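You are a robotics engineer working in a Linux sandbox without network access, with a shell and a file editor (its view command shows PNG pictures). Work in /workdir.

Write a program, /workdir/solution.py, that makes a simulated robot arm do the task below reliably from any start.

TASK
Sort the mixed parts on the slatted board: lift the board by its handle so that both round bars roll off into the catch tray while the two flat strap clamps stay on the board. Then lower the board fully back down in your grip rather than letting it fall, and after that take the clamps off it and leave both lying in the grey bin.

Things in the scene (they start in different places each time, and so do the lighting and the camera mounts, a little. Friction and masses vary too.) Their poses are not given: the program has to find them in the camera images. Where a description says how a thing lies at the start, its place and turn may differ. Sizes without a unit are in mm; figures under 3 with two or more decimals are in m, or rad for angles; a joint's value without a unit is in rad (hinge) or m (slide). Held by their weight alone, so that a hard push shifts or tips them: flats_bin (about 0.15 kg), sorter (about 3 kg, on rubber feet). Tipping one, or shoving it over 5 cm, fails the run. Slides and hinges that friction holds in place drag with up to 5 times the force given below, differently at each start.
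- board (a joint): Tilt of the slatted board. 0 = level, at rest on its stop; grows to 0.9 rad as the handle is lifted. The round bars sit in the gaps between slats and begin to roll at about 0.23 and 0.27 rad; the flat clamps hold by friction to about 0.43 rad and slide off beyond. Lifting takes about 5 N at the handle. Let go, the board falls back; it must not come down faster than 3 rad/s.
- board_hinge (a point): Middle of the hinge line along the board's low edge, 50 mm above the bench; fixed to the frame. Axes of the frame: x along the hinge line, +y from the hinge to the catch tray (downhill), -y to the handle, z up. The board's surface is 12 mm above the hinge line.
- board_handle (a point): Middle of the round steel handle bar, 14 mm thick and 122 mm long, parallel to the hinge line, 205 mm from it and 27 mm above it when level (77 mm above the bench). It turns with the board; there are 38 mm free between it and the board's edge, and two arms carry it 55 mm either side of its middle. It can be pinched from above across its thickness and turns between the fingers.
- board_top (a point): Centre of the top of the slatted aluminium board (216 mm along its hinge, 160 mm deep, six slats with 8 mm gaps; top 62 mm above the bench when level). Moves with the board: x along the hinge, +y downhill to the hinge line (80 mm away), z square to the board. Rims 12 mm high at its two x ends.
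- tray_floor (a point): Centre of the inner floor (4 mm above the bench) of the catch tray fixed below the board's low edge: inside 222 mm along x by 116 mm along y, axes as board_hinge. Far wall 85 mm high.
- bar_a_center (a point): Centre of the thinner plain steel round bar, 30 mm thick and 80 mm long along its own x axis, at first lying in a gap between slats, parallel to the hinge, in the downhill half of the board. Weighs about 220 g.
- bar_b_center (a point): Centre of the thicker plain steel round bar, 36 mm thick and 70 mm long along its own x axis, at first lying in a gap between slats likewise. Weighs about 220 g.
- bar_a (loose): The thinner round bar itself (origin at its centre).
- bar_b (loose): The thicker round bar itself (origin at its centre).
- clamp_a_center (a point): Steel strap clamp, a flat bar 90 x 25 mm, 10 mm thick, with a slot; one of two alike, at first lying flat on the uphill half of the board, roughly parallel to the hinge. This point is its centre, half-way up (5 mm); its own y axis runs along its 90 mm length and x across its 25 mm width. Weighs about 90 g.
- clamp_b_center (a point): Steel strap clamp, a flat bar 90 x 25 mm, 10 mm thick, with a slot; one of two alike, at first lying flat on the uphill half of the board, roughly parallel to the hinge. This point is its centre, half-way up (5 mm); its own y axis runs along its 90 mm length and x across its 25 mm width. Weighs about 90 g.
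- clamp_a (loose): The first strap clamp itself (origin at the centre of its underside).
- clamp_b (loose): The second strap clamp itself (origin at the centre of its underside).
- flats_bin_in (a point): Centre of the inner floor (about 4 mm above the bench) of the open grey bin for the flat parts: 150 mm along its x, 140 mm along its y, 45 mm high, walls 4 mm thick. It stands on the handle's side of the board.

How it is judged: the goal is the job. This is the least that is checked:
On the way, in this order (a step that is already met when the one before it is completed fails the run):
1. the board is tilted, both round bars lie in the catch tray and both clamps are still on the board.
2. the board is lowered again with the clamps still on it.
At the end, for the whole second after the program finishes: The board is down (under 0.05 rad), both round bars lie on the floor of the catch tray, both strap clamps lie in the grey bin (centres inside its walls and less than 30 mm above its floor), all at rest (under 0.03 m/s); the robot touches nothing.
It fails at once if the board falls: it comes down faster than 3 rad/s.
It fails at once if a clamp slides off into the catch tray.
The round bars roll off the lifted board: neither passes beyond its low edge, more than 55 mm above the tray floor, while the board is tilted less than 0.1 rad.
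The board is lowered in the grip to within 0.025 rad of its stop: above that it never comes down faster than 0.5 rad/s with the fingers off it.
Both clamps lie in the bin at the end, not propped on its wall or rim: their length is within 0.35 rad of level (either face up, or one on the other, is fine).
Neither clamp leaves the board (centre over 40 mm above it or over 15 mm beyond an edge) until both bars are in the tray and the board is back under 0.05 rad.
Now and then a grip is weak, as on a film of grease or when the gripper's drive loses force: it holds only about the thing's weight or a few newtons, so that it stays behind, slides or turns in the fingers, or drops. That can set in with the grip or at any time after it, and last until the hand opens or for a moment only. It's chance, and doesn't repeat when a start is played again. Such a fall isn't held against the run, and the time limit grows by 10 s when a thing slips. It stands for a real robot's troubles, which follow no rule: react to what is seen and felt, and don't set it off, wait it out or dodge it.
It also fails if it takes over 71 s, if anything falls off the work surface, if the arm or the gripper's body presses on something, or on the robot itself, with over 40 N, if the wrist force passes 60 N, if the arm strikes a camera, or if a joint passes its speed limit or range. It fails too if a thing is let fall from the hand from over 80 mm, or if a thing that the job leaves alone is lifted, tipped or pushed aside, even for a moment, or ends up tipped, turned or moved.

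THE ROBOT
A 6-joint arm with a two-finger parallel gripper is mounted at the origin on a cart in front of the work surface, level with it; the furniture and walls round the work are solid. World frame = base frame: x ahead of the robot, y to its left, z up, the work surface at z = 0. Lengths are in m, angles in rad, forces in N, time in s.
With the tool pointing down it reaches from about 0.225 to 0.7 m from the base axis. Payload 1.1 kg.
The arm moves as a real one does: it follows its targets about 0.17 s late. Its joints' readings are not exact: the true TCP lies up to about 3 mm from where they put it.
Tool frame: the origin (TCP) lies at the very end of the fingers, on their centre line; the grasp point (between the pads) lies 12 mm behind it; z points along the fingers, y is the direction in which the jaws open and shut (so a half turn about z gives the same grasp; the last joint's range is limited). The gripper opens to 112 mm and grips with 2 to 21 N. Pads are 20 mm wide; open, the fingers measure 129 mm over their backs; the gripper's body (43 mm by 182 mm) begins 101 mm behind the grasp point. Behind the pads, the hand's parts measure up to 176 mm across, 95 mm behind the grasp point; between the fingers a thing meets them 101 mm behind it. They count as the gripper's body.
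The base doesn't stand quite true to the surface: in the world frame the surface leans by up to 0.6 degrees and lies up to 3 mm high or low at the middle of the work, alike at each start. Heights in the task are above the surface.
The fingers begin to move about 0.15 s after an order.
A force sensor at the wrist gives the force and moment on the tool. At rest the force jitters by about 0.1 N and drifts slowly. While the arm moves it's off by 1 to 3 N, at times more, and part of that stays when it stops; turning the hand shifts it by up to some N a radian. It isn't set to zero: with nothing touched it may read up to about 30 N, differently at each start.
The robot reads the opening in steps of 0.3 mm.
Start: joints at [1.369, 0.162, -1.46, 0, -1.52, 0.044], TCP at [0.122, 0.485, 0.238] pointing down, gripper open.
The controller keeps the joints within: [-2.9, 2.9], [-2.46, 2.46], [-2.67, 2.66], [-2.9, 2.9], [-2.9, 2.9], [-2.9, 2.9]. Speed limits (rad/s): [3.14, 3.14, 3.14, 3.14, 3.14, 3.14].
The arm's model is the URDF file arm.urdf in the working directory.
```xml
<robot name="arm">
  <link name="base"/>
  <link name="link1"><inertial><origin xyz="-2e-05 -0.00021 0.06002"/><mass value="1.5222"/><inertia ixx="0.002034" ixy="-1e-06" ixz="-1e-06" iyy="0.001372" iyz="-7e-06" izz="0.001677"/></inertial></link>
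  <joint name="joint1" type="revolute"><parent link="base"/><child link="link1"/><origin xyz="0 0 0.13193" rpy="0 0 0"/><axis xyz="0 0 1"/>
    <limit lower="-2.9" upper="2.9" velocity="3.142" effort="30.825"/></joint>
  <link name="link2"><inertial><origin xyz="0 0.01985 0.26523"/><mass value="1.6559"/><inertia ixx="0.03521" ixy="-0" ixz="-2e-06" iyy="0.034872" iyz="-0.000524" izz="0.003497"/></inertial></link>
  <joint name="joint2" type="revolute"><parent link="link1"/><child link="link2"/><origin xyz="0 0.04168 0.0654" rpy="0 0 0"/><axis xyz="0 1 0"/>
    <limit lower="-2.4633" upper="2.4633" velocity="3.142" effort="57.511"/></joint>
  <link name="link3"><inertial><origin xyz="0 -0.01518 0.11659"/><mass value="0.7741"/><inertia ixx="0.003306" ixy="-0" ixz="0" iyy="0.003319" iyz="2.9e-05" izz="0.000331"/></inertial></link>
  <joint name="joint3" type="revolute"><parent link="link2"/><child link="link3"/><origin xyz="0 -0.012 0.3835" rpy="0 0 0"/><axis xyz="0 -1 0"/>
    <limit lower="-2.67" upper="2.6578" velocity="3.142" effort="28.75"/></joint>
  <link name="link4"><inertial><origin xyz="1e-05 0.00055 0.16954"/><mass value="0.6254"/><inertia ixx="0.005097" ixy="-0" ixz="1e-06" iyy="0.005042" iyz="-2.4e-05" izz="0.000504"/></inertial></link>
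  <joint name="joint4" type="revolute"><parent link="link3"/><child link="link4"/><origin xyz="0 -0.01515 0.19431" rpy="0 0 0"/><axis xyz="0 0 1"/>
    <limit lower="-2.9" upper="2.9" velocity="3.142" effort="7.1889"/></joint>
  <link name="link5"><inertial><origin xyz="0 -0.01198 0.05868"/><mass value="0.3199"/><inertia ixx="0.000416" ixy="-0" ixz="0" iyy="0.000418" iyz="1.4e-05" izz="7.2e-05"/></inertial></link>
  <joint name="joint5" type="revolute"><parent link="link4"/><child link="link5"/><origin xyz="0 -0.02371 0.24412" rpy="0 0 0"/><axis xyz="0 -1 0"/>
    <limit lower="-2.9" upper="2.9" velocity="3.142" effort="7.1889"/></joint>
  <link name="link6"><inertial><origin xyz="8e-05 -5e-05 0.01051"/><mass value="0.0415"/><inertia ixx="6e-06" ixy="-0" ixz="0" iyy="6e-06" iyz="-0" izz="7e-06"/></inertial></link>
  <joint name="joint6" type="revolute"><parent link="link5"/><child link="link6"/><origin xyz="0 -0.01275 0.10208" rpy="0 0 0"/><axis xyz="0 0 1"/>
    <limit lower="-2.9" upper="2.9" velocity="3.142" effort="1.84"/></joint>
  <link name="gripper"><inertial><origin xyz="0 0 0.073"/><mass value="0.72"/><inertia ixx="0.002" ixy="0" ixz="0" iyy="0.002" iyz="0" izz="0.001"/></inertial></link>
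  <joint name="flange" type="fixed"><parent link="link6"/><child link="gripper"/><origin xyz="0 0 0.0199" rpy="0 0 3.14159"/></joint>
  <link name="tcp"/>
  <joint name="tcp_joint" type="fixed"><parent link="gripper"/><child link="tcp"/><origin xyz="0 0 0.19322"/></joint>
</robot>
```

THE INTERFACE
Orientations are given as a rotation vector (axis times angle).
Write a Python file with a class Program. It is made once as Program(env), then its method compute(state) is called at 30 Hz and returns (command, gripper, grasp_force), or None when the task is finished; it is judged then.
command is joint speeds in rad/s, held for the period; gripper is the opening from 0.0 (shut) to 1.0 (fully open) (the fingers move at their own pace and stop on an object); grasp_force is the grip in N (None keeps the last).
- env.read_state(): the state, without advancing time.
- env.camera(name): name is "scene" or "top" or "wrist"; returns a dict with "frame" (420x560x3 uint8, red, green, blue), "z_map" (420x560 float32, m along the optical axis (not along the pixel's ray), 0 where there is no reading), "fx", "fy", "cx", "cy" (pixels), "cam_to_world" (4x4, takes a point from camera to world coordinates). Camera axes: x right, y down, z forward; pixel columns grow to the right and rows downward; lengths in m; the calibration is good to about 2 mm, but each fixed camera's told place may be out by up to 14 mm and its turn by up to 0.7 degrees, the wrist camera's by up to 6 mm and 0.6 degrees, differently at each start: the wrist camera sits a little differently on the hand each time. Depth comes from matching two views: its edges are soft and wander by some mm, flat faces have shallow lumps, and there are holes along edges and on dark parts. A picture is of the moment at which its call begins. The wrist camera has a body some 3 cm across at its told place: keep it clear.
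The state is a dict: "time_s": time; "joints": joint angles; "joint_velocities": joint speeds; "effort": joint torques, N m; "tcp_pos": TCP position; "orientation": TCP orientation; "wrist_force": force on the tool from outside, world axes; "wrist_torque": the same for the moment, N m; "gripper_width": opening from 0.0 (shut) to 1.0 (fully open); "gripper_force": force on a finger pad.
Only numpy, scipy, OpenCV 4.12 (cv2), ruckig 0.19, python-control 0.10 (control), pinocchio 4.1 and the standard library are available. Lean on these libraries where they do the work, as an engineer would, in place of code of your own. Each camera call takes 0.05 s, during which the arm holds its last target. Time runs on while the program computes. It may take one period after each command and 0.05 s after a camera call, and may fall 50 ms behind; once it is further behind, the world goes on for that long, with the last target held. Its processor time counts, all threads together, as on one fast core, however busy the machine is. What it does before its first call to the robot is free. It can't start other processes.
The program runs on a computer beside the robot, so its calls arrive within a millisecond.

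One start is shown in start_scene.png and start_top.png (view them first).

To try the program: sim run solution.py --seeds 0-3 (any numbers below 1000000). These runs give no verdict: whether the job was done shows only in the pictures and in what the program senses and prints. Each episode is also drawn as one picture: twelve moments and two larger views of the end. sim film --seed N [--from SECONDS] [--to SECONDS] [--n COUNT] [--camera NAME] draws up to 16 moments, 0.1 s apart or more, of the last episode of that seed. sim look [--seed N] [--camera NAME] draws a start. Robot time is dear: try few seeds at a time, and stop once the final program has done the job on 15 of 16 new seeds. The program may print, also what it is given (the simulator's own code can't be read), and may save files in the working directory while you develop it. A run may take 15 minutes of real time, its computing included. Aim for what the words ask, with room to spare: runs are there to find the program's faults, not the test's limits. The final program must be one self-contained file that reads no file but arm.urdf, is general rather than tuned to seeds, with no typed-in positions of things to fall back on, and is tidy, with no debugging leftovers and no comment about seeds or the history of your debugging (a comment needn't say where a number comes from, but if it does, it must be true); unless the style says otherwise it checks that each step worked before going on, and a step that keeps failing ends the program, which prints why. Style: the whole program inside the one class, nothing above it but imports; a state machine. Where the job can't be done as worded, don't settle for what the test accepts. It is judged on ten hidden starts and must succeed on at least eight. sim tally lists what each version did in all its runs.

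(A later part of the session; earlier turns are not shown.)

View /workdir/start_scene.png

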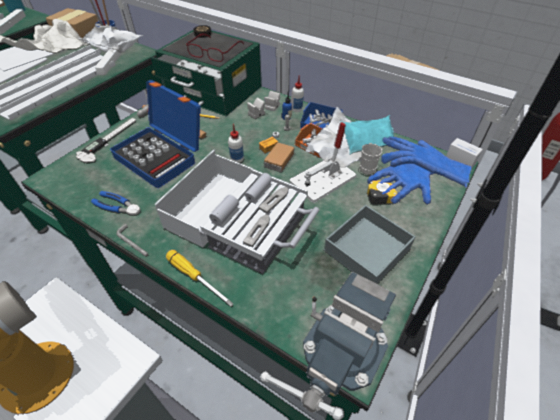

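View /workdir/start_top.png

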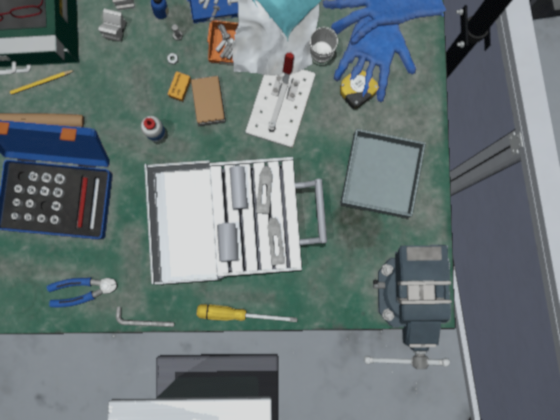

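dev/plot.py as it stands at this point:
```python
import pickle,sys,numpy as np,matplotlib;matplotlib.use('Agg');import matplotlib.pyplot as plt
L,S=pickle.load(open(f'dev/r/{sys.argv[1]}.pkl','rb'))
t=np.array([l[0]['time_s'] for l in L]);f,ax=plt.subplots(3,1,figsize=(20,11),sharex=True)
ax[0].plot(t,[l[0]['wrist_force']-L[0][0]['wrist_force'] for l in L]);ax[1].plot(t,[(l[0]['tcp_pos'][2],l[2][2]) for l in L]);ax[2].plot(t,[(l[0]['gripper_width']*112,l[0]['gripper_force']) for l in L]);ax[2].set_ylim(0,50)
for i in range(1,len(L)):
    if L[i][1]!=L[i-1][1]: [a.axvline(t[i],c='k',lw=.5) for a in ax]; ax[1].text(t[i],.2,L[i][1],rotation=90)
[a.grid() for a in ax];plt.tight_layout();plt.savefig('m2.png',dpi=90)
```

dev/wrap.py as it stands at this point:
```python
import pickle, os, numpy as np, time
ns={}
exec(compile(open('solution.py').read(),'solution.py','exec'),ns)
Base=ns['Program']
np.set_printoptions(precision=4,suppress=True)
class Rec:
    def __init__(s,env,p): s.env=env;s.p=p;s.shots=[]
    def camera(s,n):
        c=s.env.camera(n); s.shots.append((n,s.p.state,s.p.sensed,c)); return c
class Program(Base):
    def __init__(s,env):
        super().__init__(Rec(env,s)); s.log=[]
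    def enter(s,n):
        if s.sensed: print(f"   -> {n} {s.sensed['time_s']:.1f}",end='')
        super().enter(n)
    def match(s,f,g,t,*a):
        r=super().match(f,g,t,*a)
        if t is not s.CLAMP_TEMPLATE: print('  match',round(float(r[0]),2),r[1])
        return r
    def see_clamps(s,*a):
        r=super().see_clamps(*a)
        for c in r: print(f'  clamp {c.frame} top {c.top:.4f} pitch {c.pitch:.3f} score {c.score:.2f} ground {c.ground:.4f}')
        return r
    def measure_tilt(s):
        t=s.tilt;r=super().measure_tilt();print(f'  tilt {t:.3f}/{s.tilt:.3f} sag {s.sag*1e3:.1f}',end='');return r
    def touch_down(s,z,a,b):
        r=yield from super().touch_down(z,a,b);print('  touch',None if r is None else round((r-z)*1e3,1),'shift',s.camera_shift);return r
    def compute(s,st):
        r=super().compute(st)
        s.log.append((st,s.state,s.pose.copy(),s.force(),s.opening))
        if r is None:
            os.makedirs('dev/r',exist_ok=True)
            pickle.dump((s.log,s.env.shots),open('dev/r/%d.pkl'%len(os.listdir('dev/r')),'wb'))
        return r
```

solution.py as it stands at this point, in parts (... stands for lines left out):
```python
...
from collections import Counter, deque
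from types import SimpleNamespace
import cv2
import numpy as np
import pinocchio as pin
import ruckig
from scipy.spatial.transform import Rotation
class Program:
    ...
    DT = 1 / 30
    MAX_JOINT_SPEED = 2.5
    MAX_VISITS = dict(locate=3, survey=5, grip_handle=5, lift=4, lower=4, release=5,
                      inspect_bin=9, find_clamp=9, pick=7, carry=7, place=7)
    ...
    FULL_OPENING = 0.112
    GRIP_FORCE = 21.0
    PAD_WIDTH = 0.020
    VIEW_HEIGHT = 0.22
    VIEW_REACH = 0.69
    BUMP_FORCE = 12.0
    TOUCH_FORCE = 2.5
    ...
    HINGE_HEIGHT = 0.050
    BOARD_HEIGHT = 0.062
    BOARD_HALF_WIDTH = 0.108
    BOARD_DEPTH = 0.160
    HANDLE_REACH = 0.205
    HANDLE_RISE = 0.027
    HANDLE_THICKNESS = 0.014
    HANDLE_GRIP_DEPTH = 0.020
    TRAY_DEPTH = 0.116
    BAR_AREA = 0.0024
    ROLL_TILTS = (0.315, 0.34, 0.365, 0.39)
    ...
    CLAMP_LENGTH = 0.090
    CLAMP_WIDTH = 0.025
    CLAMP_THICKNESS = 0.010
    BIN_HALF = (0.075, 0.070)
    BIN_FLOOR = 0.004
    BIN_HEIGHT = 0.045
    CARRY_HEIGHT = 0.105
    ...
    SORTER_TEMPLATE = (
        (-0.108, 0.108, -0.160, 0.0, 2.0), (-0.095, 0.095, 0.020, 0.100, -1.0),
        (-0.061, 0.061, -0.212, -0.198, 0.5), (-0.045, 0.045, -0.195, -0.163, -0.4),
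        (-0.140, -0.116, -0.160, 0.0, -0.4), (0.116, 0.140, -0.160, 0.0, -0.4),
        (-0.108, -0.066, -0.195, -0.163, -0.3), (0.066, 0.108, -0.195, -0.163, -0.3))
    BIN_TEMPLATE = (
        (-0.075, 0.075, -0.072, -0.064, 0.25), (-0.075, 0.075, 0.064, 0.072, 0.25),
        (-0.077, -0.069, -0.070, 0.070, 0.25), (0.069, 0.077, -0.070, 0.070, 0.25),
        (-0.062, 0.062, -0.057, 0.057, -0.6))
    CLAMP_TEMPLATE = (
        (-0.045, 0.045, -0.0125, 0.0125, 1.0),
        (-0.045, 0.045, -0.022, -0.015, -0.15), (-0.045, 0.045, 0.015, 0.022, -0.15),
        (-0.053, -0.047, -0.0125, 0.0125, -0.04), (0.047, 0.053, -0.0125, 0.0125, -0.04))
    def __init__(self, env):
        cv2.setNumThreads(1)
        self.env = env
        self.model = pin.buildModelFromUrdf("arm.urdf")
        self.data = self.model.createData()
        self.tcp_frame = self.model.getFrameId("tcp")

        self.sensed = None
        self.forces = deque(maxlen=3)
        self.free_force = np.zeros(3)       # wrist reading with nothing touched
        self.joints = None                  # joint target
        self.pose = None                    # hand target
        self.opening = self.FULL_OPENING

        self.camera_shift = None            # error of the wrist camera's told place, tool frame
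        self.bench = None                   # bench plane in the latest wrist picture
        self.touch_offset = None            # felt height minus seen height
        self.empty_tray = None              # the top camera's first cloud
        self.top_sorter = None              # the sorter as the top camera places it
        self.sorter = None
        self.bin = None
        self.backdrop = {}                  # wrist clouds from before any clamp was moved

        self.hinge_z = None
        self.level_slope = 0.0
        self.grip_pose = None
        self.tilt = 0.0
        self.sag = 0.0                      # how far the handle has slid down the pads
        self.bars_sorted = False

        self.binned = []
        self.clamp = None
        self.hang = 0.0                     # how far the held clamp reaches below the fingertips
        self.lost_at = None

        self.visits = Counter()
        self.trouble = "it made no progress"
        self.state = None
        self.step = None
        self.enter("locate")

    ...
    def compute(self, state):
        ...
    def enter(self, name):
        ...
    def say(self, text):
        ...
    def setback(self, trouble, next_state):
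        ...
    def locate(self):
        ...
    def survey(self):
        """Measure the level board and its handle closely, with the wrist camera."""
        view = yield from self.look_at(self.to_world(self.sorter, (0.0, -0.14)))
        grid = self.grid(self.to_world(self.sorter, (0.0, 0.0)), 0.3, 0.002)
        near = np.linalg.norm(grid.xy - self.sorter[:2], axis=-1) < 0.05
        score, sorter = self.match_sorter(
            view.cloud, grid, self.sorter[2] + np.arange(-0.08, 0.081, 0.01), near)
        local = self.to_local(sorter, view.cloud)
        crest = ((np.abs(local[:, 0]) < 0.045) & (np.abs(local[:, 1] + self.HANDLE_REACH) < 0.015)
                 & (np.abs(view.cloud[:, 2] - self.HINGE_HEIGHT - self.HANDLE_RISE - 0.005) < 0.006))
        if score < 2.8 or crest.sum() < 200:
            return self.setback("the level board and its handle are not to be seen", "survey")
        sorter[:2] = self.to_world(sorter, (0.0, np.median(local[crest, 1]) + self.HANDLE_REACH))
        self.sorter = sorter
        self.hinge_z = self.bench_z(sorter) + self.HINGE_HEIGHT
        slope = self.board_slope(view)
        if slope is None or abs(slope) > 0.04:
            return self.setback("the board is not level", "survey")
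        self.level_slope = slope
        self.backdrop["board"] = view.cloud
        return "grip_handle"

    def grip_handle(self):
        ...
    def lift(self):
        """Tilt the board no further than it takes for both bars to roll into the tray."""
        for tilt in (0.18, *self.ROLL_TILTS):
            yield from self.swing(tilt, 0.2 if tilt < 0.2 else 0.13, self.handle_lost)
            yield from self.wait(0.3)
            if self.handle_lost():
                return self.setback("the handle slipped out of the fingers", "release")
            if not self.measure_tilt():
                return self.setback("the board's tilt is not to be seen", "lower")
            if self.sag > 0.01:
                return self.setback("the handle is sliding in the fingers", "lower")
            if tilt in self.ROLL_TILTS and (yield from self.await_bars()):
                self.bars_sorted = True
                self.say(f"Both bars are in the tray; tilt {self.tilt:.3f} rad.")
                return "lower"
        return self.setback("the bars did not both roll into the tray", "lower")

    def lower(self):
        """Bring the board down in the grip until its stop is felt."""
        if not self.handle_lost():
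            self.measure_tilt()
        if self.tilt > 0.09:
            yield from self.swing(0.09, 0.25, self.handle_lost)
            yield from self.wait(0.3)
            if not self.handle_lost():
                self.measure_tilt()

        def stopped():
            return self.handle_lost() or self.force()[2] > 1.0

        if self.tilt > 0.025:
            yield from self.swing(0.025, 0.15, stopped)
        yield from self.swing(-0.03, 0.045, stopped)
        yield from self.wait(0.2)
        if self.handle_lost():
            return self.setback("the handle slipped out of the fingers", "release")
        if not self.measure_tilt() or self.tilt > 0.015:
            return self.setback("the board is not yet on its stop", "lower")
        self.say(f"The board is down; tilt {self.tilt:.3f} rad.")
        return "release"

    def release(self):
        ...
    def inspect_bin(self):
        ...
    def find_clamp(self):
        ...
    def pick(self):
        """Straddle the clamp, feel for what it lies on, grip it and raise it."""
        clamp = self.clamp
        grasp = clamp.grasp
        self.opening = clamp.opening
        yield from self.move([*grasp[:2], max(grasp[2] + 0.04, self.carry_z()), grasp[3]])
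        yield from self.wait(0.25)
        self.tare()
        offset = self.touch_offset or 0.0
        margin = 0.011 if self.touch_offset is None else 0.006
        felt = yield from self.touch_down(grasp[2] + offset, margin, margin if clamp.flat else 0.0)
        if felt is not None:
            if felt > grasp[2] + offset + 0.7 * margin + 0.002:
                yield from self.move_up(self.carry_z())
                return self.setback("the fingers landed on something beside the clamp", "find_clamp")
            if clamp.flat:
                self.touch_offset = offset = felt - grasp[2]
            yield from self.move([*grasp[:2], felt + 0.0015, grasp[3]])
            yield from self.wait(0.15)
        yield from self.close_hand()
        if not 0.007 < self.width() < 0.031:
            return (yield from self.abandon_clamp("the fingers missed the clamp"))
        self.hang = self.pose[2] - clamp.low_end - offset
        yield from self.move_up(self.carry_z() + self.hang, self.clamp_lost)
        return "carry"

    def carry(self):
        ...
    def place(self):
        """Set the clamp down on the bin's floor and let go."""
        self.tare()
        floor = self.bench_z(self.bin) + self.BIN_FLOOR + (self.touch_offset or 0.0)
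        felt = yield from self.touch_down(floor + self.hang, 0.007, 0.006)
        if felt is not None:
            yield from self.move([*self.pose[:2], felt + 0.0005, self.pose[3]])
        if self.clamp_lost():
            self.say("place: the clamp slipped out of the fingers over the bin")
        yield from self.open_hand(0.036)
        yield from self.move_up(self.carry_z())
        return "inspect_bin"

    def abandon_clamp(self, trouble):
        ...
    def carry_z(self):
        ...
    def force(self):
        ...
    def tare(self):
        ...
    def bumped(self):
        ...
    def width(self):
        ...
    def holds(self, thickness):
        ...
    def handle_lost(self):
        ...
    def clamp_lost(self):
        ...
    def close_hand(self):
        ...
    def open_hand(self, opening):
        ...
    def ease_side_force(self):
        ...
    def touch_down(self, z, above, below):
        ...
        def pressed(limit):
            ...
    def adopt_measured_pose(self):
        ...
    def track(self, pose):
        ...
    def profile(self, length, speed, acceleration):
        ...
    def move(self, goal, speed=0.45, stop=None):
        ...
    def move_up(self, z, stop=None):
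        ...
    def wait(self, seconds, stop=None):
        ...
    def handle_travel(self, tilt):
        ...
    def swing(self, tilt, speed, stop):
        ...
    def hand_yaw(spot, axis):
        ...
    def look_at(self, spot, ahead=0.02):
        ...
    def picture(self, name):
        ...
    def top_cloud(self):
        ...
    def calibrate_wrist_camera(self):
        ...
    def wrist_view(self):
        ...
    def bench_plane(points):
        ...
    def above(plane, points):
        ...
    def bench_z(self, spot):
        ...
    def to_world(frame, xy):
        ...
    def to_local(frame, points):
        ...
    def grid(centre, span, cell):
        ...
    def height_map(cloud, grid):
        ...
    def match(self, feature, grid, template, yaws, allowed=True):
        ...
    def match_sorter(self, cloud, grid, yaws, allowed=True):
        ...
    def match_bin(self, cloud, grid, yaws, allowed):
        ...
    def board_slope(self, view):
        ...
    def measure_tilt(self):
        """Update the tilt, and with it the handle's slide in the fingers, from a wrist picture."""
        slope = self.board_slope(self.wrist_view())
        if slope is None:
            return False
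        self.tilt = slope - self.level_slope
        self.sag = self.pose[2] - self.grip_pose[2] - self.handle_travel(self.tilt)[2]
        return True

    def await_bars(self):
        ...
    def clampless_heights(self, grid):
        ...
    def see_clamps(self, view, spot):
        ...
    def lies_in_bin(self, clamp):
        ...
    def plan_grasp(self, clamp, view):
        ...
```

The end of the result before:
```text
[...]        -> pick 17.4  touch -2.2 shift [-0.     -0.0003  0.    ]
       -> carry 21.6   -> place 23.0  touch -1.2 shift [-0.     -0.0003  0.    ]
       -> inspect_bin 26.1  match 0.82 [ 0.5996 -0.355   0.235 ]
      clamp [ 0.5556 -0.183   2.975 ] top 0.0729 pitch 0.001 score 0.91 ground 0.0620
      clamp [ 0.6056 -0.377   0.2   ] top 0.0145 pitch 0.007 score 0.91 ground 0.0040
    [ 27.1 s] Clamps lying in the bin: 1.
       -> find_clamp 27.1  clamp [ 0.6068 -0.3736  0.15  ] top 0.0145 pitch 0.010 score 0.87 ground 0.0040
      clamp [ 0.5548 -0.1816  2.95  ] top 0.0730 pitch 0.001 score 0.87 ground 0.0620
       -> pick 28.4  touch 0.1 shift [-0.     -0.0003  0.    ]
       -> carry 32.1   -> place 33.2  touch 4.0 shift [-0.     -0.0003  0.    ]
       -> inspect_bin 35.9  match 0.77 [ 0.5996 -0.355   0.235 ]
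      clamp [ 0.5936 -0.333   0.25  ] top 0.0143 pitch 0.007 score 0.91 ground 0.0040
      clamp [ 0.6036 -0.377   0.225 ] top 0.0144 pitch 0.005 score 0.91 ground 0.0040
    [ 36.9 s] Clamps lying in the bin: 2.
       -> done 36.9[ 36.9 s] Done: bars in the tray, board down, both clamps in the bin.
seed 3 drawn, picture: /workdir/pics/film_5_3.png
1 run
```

```bash
cd /workdir; python3 dev/plot.py 0
```

View /workdir/pics/film_5_3.png

View /workdir/m2.png

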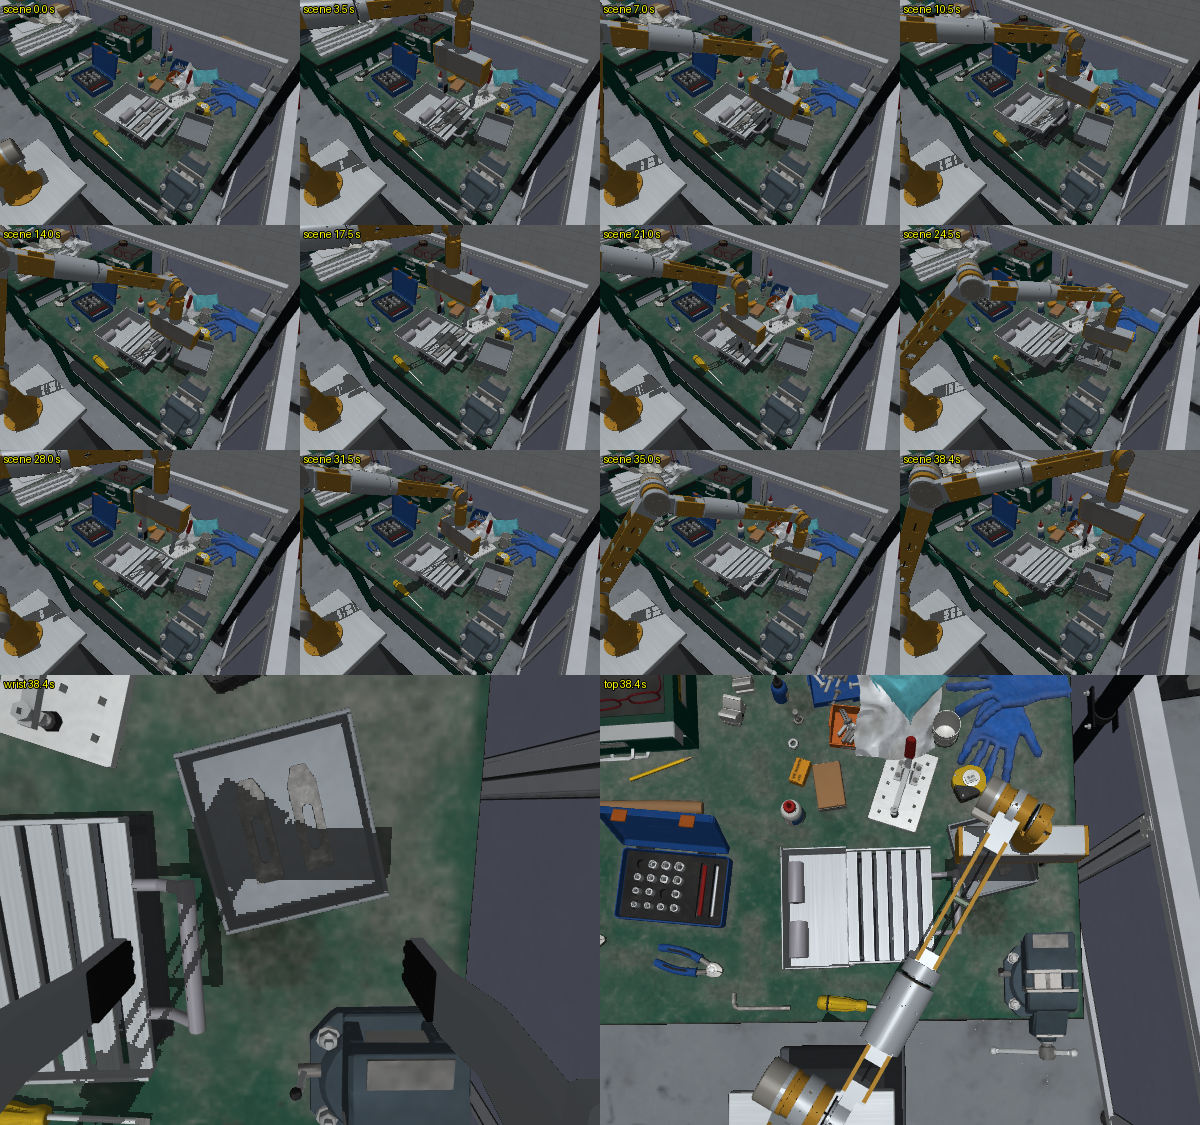

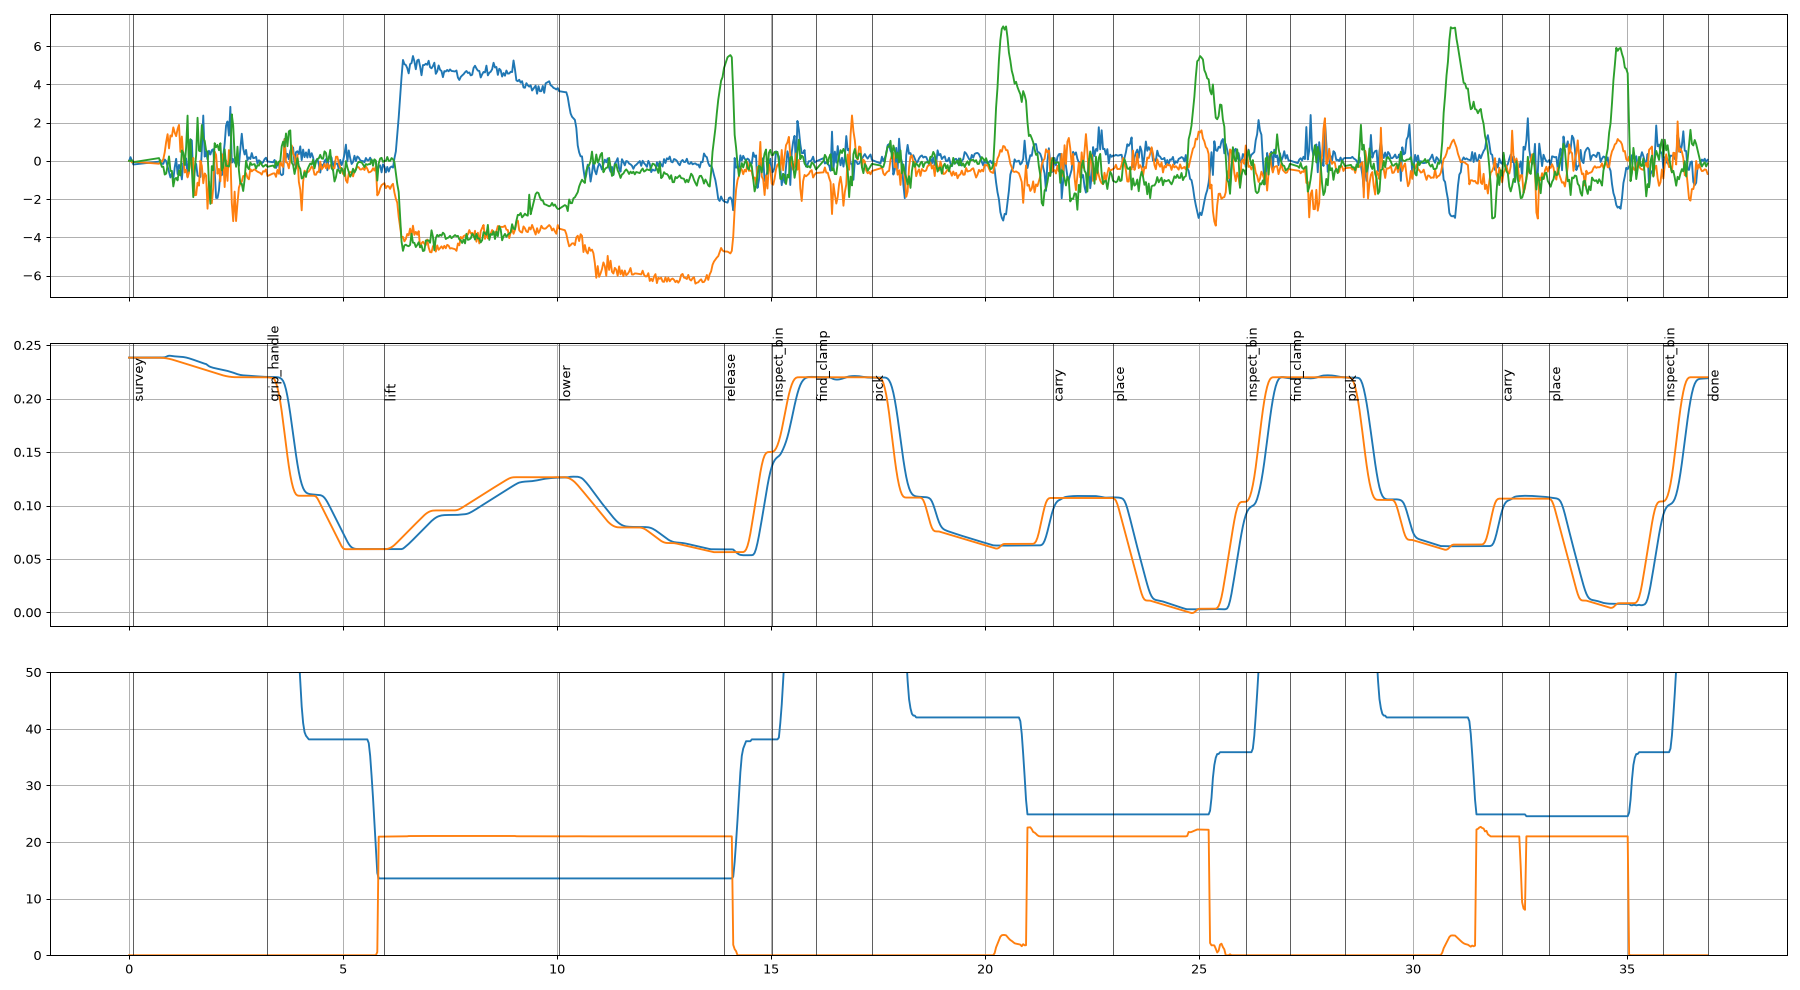

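```bash
cd /workdir; python3 - <<'E'
s=open('solution.py').read()
def rep(a,b):
    global s
    assert s.count(a)==1,(a,s.count(a))
    s=s.replace(a,b)
rep("""        self.sag = 0.0                      # how far the handle has slid down the pads
""","""        self.sag = 0.0                      # how far the handle hangs below the hand's target
""")
rep("""            if self.sag > 0.01:
""","""            if self.sag - (self.pose[2] - self.sensed["tcp_pos"][2]) > 0.008:
""")
rep("self.force()[2] > 1.0","self.force()[2] > self.TOUCH_FORCE")
rep("self.swing(-0.03, 0.045, stopped)","self.swing(-0.05, 0.045, stopped)")
rep("and with it the handle's slide in the fingers,","and with it the sag,")
rep("felt + 0.0015","felt + 0.002")
rep("if score < 2.8 or crest","if score < 2.4 or crest")
open('solution.py','w').write(s)
E
sed -i "s/        if r is None:/        if r is None:\n            g=np.array([(l[0]['time_s'],l[0]['gripper_force']) for l in s.log if l[1] in ('lift','lower','carry','place') and l[4]==0]);w=g[g[:,1]<17,0];print('WEAK',w[[0,-1]] if len(w) else None,'file',len(os.listdir('dev\/r')))/" dev/wrap.py
sim run dev/wrap.py --seeds 10-13
```

```text
seed 10: ran (38.35 s, 1.07 s of it while the program computed)
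  peaks (forces smoothed over 0.04 s; joint_speed as a share of its limit): {'wrist_N': 8.54, 'joint_speed': 0.53}
  printed:
      match 4.7 [ 0.49   -0.045  -0.0616]
      match 0.75 [ 0.5632 -0.3534  0.    ]
       -> survey 0.1  match 3.55 [ 0.496  -0.053  -0.0916]
       -> grip_handle 3.1   -> lift 6.0  tilt 0.180/0.157 sag 4.6  tilt 0.315/0.312 sag 5.2[ 10.0 s] Both bars are in the tray; tilt 0.312 rad.
       -> lower 10.0  tilt 0.312/0.314 sag 4.8  tilt 0.090/0.112 sag 0.4  tilt -0.017/0.005 sag -4.1[ 13.9 s] The board is down; tilt 0.005 rad.
       -> release 13.9   -> inspect_bin 15.0  match 0.81 [ 0.5632 -0.3534 -0.    ]
      clamp [ 0.5372 -0.1734 -0.05  ] top 0.0732 pitch 0.003 score 0.74 ground 0.0620
    [ 16.1 s] Clamps lying in the bin: 0.
       -> find_clamp 16.1  clamp [ 0.5412 -0.17    2.95  ] top 0.0734 pitch 0.002 score 0.90 ground 0.0620
      clamp [ 0.4312 -0.148   2.925 ] top 0.0733 pitch 0.008 score 0.90 ground 0.0620
       -> pick 17.4  touch 5.5 shift [-0.0035 -0.0041  0.    ]
       -> carry 21.0   -> place 22.3  touch -1.8 shift [-0.0035 -0.0041  0.    ]
       -> inspect_bin 25.4  match 0.76 [ 0.5632 -0.3534 -0.    ]
      clamp [ 0.5572 -0.3754 -0.    ] top 0.0143 pitch 0.002 score 0.93 ground 0.0040
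    [ 26.4 s] Clamps lying in the bin: 1.
       -> find_clamp 26.4  clamp [ 0.4312 -0.148   2.9   ] top 0.0733 pitch 0.006 score 0.89 ground 0.0620
       -> pick 27.7  touch 0.2 shift [-0.0035 -0.0041  0.    ]
       -> carry 31.3   -> place 32.7  touch -1.8 shift [-0.0035 -0.0041  0.    ]
       -> inspect_bin 35.8  match 0.73 [ 0.5612 -0.3534 -0.    ]
      clamp [ 0.5632 -0.3294 -0.    ] top 0.0144 pitch 0.001 score 0.95 ground 0.0040
      clamp [ 0.5572 -0.3754 -0.    ] top 0.0143 pitch 0.005 score 0.94 ground 0.0040
    [ 36.8 s] Clamps lying in the bin: 2.
       -> done 36.8[ 36.8 s] Done: bars in the tray, board down, both clamps in the bin.
    WEAK None file 1
seed 11: ran (38.52 s, 0.87 s of it while the program computed)
  peaks (forces smoothed over 0.04 s; joint_speed as a share of its limit): {'wrist_N': 10.49, 'joint_speed': 0.58}
  printed:
      match 4.78 [ 0.465  -0.135  -0.1316]
      match 0.8 [ 0.525  -0.4374  3.08  ]
       -> survey 0.1  match 3.41 [ 0.477  -0.135  -0.1016]
       -> grip_handle 3.1   -> lift 5.9  tilt 0.180/0.178 sag 0.4  tilt 0.315/0.317 sag 0.1[  9.8 s] Both bars are in the tray; tilt 0.317 rad.
       -> lower 9.8  tilt 0.317/0.317 sag 0.0  tilt 0.090/0.103 sag -2.6  tilt -0.023/0.001 sag -7.4[ 13.8 s] The board is down; tilt 0.001 rad.
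       -> release 13.8   -> inspect_bin 14.9  match 0.84 [ 0.539  -0.4374  3.055 ]
    [ 15.9 s] Clamps lying in the bin: 0.
       -> find_clamp 15.9  clamp [ 0.4111 -0.2396 -0.05  ] top 0.0731 pitch 0.001 score 0.93 ground 0.0620
      clamp [ 0.5191 -0.2396  0.125 ] top 0.0732 pitch 0.003 score 0.88 ground 0.0620
       -> pick 17.2  touch 4.3 shift [-0.0051  0.0015  0.    ]
       -> carry 20.9   -> place 22.4  touch -4.3 shift [-0.0051  0.0015  0.    ]
       -> inspect_bin 25.6  match 0.79 [ 0.539  -0.4374  3.055 ]
      clamp [ 0.539  -0.4614  3.075 ] top 0.0145 pitch 0.009 score 0.92 ground 0.0040
    [ 26.6 s] Clamps lying in the bin: 1.
       -> find_clamp 26.6  clamp [ 0.5191 -0.2416  0.075 ] top 0.0730 pitch 0.001 score 0.89 ground 0.0620
       -> pick 28.0  touch -0.1 shift [-0.0051  0.0015  0.    ]
       -> carry 31.6   -> place 32.8  touch -3.5 shift [-0.0051  0.0015  0.    ]
       -> inspect_bin 36.0  match 0.75 [ 0.539  -0.4374  3.055 ]
      clamp [ 0.541  -0.4154 -0.075 ] top 0.0144 pitch 0.000 score 0.94 ground 0.0040
      clamp [ 0.539  -0.4614 -0.05  ] top 0.0144 pitch 0.006 score 0.91 ground 0.0040
    [ 37.0 s] Clamps lying in the bin: 2.
       -> done 37.0[ 37.0 s] Done: bars in the tray, board down, both clamps in the bin.
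    WEAK None file 4
seed 12: ran (39.64 s, 0.99 s of it while the program computed)
  peaks (forces smoothed over 0.04 s; joint_speed as a share of its limit): {'wrist_N': 7.78, 'joint_speed': 0.5}
  printed:
      match 4.84 [ 0.495   0.01   -0.0616]
      match 0.72 [ 0.5402 -0.3904  0.28  ]
       -> survey 0.1  match 3.49 [ 0.497  -0.002  -0.0716]
       -> grip_handle 3.0   -> lift 5.8  tilt 0.180/0.158 sag 4.4  tilt 0.315/0.322 sag 3.1[  9.9 s] Both bars are in the tray; tilt 0.322 rad.
       -> lower 9.9  tilt 0.322/0.328 sag 2.0  tilt 0.090/0.099 sag 0.3  tilt -0.018/0.001 sag -3.7[ 13.7 s] The board is down; tilt 0.001 rad.
       -> release 13.7   -> inspect_bin 14.8  match 0.86 [ 0.5402 -0.3984  0.23  ]
    [ 16.0 s] Clamps lying in the bin: 0.
       -> find_clamp 16.0  clamp [ 0.4326 -0.1058 -0.    ] top 0.0731 pitch 0.001 score 0.92 ground 0.0620
      clamp [ 0.5366 -0.1158  0.075 ] top 0.0732 pitch 0.003 score 0.87 ground 0.0620
       -> pick 17.4  touch -2.8 shift [ 0.0016 -0.0009  0.    ]
       -> carry 21.7   -> place 23.4  touch -1.3 shift [ 0.0016 -0.0009  0.    ]
       -> inspect_bin 26.4  match 0.81 [ 0.5402 -0.3984  0.23  ]
      clamp [ 0.5462 -0.4184  0.225 ] top 0.0145 pitch 0.001 score 0.93 ground 0.0040
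    [ 27.5 s] Clamps lying in the bin: 1.
       -> find_clamp 27.5  clamp [ 0.5366 -0.1158  0.075 ] top 0.0729 pitch 0.001 score 0.89 ground 0.0620
       -> pick 29.0  touch -0.0 shift [ 0.0016 -0.0009  0.    ]
       -> carry 32.6   -> place 34.1  touch -1.0 shift [ 0.0016 -0.0009  0.    ]
       -> inspect_bin 37.1  match 0.76 [ 0.5402 -0.3984  0.23  ]
      clamp [ 0.5342 -0.3744  0.2   ] top 0.0145 pitch 0.001 score 0.92 ground 0.0040
      clamp [ 0.5462 -0.4184  0.225 ] top 0.0145 pitch 0.001 score 0.92 ground 0.0040
    [ 38.1 s] Clamps lying in the bin: 2.
       -> done 38.1[ 38.1 s] Done: bars in the tray, board down, both clamps in the bin.
    WEAK None file 2
seed 13: ran (39.0 s, 0.82 s of it while the program computed)
  peaks (forces smoothed over 0.04 s; joint_speed as a share of its limit): {'wrist_N': 8.2, 'joint_speed': 0.52}
  printed:
      match 4.83 [ 0.51   -0.07   -0.0616]
      match 0.75 [ 0.5752 -0.4024  0.14  ]
       -> survey 0.1  match 3.5 [ 0.5    -0.084  -0.0716]
       -> grip_handle 3.0   -> lift 5.9  tilt 0.180/0.173 sag 1.4  tilt 0.315/0.314 sag 1.6[  9.8 s] Both bars are in the tray; tilt 0.314 rad.
       -> lower 9.8  tilt 0.314/0.314 sag 1.6  tilt 0.090/0.094 sag 0.8  tilt -0.021/0.000 sag -3.5[ 13.7 s] The board is down; tilt 0.000 rad.
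       -> release 13.7   -> inspect_bin 14.8  match 0.82 [ 0.5612 -0.4124  0.14  ]
    [ 15.8 s] Clamps lying in the bin: 0.
       -> find_clamp 15.8  clamp [ 0.4357 -0.1802 -0.05  ] top 0.0731 pitch 0.006 score 0.89 ground 0.0620
      clamp [ 0.5337 -0.1862  3.    ] top 0.0732 pitch 0.009 score 0.88 ground 0.0620
       -> pick 17.2  touch -0.6 shift [-0.0003  0.0027  0.    ]
       -> carry 21.2   -> place 22.8  touch None shift [-0.0003  0.0027  0.    ]
       -> inspect_bin 26.0  match 0.81 [ 0.5592 -0.4104  0.14  ]
      clamp [ 0.5632 -0.4364  0.125 ] top 0.0146 pitch 0.004 score 0.91 ground 0.0040
    [ 27.0 s] Clamps lying in the bin: 1.
       -> find_clamp 27.0  clamp [ 0.5357 -0.1862  3.    ] top 0.0731 pitch 0.001 score 0.87 ground 0.0620
       -> pick 28.3  touch -0.7 shift [-0.0003  0.0027  0.    ]
       -> carry 32.0   -> place 33.2  touch -3.9 shift [-0.0003  0.0027  0.    ]
       -> inspect_bin 36.5  match 0.77 [ 0.5592 -0.4104  0.14  ]
      clamp [ 0.5592 -0.3884  0.15  ] top 0.0144 pitch 0.001 score 0.91 ground 0.0040
      clamp [ 0.5632 -0.4364  0.125 ] top 0.0145 pitch 0.004 score 0.91 ground 0.0040
    [ 37.5 s] Clamps lying in the bin: 2.
       -> done 37.5[ 37.5 s] Done: bars in the tray, board down, both clamps in the bin.
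    WEAK None file 3
seed 10 drawn, picture: /workdir/pics/film_9_10.png
seed 11 drawn, picture: /workdir/pics/film_9_11.png
seed 12 drawn, picture: /workdir/pics/film_9_12.png
seed 13 drawn, picture: /workdir/pics/film_9_13.png
4 run
```

```bash
cd /workdir; python3 - <<'E'
s=open('solution.py').read()
def rep(a,b):
    global s
    assert s.count(a)==1,(a,s.count(a))
    s=s.replace(a,b)
rep("self.touch_offset = offset = felt - grasp[2]","offset = felt - grasp[2]")
rep("""        self.hang = self.pose[2]""","""        if felt is not None and clamp.flat:
            self.touch_offset = offset
        self.hang = self.pose[2]""")
rep("floor + self.hang, 0.007, 0.006","floor + self.hang, 0.006, 0.010")
open('solution.py','w').write(s)
E
cat > dev/fault.txt <<'E'
Wrapped=Program
class Program(Wrapped):
    drop=None; hd=None
    def compute(s,st):
        r=super().compute(st)
        if r is None: return r
        v,w,f=r; t=st['time_s']
        if s.hd is None and s.state==HS and (s.tilt>HT if HS=='lift' else s.tilt<HT): s.hd=t; print('INJECT handle',t)
        if s.hd and t-s.hd<HD: f=2.0; w=HW
        if s.drop is None and s.state=='carry' and s.visits['carry']==N and s.to_local(s.sorter,st['tcp_pos'])[1]<Y: s.drop=t; print('INJECT clamp',t)
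        if s.drop and t-s.drop<0.2: w=0.3
        return v,w,f
E
mk(){ (cat dev/wrap.py; echo "$2"; cat dev/fault.txt) > dev/$1.py; }
mk fa "HS='lift';HT=0.22;HD=0.3;HW=0.18;N=1;Y=-0.115"
mk fb "HS='lower';HT=0.2;HD=0.3;HW=0.18;N=2;Y=-0.18"
sim run dev/fa.py --seeds 12; sim run dev/fb.py --seeds 10
```

```text
seed 12: ran (57.26 s, 1.19 s of it while the program computed)
  peaks (forces smoothed over 0.04 s; joint_speed as a share of its limit): {'wrist_N': 10.36, 'joint_speed': 0.5}
  printed:
      match 4.84 [ 0.495   0.01   -0.0616]
      match 0.72 [ 0.5402 -0.3904  0.28  ]
       -> survey 0.1  match 3.44 [ 0.497  -0.002  -0.0716]
       -> grip_handle 3.0   -> lift 5.9  tilt 0.180/0.157 sag 4.6INJECT handle 8.0833
      tilt 0.248/0.222 sag 9.6[  8.6 s] lift: the handle is sliding in the fingers
       -> lower 8.6  tilt 0.222/0.226 sag 8.8  tilt 0.090/0.111 sag 4.7  tilt -0.018/-0.002 sag 1.3[ 12.1 s] The board is down; tilt -0.002 rad.
       -> release 12.1   -> survey 13.2  match 3.5 [ 0.4991 -0.0021 -0.0816]
       -> grip_handle 14.2   -> lift 17.0  tilt 0.180/0.160 sag 4.0  tilt 0.315/0.328 sag 1.6[ 21.0 s] Both bars are in the tray; tilt 0.328 rad.
       -> lower 21.0  tilt 0.328/0.329 sag 1.5  tilt 0.090/0.101 sag -0.8  tilt -0.018/0.002 sag -4.9[ 24.9 s] The board is down; tilt 0.002 rad.
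       -> release 24.9   -> inspect_bin 26.0  match 0.85 [ 0.5402 -0.3984  0.23  ]
    [ 27.2 s] Clamps lying in the bin: 0.
       -> find_clamp 27.2  clamp [ 0.4315 -0.1065 -0.    ] top 0.0730 pitch 0.002 score 0.94 ground 0.0620
      clamp [ 0.5355 -0.1165  0.075 ] top 0.0732 pitch 0.000 score 0.88 ground 0.0620
       -> pick 28.5  touch -2.8 shift [ 0.0017 -0.001   0.    ]
       -> carry 32.8INJECT clamp 33.0167
    [ 34.9 s] carry: the clamp slipped out of the fingers
       -> find_clamp 34.9  clamp [ 0.4538 -0.1626 -0.    ] top 0.0736 pitch 0.002 score 0.38 ground 0.0620
       -> pick 35.8  touch -0.7 shift [ 0.0017 -0.001   0.    ]
       -> carry 39.7   -> place 41.2  touch -1.1 shift [ 0.0017 -0.001   0.    ]
       -> inspect_bin 44.1  match 0.8 [ 0.5402 -0.3984  0.23  ]
      clamp [ 0.5482 -0.4184  0.225 ] top 0.0145 pitch 0.001 score 0.94 ground 0.0040
    [ 45.2 s] Clamps lying in the bin: 1.
       -> find_clamp 45.2  clamp [ 0.5355 -0.1165  0.05  ] top 0.0732 pitch 0.001 score 0.89 ground 0.0620
       -> pick 46.7  touch 0.8 shift [ 0.0017 -0.001   0.    ]
       -> carry 50.2   -> place 51.7  touch -1.2 shift [ 0.0017 -0.001   0.    ]
       -> inspect_bin 54.7  match 0.77 [ 0.5402 -0.3984  0.23  ]
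      clamp [ 0.5462 -0.4204  0.225 ] top 0.0145 pitch 0.005 score 0.94 ground 0.0040
      clamp [ 0.5362 -0.3744  0.2   ] top 0.0145 pitch 0.000 score 0.92 ground 0.0040
    [ 55.7 s] Clamps lying in the bin: 2.
       -> done 55.7[ 55.7 s] Done: bars in the tray, board down, both clamps in the bin.
    WEAK [ 8.1167 33.8833] file 5
seed 12 drawn, picture: /workdir/pics/film_10_12.png
1 run
seed 10: ran (38.7 s, 1.07 s of it while the program computed)
  peaks (forces smoothed over 0.04 s; joint_speed as a share of its limit): {'wrist_N': 7.85, 'joint_speed': 0.53}
  printed:
      match 4.7 [ 0.49   -0.045  -0.0616]
      match 0.75 [ 0.5632 -0.3534  0.    ]
       -> survey 0.1  match 3.54 [ 0.496  -0.053  -0.0916]
       -> grip_handle 3.0   -> lift 5.9  tilt 0.180/0.157 sag 4.6  tilt 0.315/0.312 sag 5.2[  9.9 s] Both bars are in the tray; tilt 0.312 rad.
       -> lower 9.9  tilt 0.312/0.314 sag 4.7INJECT handle 10.65
      tilt 0.149/0.109 sag 12.8  tilt -0.021/0.000 sag 8.4[ 13.4 s] The board is down; tilt 0.000 rad.
       -> release 13.4   -> inspect_bin 14.5  match 0.84 [ 0.5612 -0.3534 -0.    ]
      clamp [ 0.5372 -0.1734 -0.05  ] top 0.0734 pitch 0.007 score 0.75 ground 0.0620
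    [ 15.5 s] Clamps lying in the bin: 0.
       -> find_clamp 15.5  clamp [ 0.5372 -0.1681  2.95  ] top 0.0735 pitch 0.001 score 0.89 ground 0.0620
      clamp [ 0.4312 -0.1481  2.925 ] top 0.0732 pitch 0.005 score 0.76 ground 0.0620
       -> pick 16.8  touch 5.5 shift [-0.0035 -0.0041  0.    ]
       -> carry 20.5   -> place 21.7  touch -1.8 shift [-0.0035 -0.0041  0.    ]
       -> inspect_bin 24.7  match 0.77 [ 0.5612 -0.3534 -0.    ]
      clamp [ 0.5592 -0.3754 -0.    ] top 0.0144 pitch 0.008 score 0.92 ground 0.0040
    [ 25.8 s] Clamps lying in the bin: 1.
       -> find_clamp 25.8  clamp [ 0.4312 -0.1481  2.925 ] top 0.0733 pitch 0.008 score 0.88 ground 0.0620
       -> pick 27.1  touch 0.2 shift [-0.0035 -0.0041  0.    ]
       -> carry 30.6INJECT clamp 31.275
    [ 32.9 s] carry: the clamp slipped out of the fingers
       -> find_clamp 32.9  clamp [ 0.5599 -0.3768 -0.    ] top 0.0144 pitch 0.007 score 0.94 ground 0.0040
      clamp [ 0.5399 -0.3128  2.875 ] top 0.0145 pitch 0.000 score 0.91 ground 0.0040
      clamp [ 0.5412 -0.3141  2.875 ] top 0.0146 pitch 0.010 score 0.89 ground 0.0040
      clamp [ 0.5592 -0.3754 -0.    ] top 0.0143 pitch 0.006 score 0.95 ground 0.0040
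      clamp [ 0.5392 -0.3134  2.825 ] top 0.0145 pitch 0.010 score 0.95 ground 0.0040
    [ 36.3 s] find_clamp: a clamp is nowhere to be seen
       -> inspect_bin 36.3  match 0.74 [ 0.5612 -0.3534 -0.    ]
      clamp [ 0.5392 -0.3134  2.85  ] top 0.0145 pitch 0.002 score 0.94 ground 0.0040
      clamp [ 0.5592 -0.3754 -0.    ] top 0.0143 pitch 0.002 score 0.92 ground 0.0040
    [ 37.2 s] Clamps lying in the bin: 2.
       -> done 37.2[ 37.2 s] Done: bars in the tray, board down, both clamps in the bin.
    WEAK [10.6833 31.9083] file 6
seed 10 drawn, picture: /workdir/pics/film_11_10.png
1 run
```

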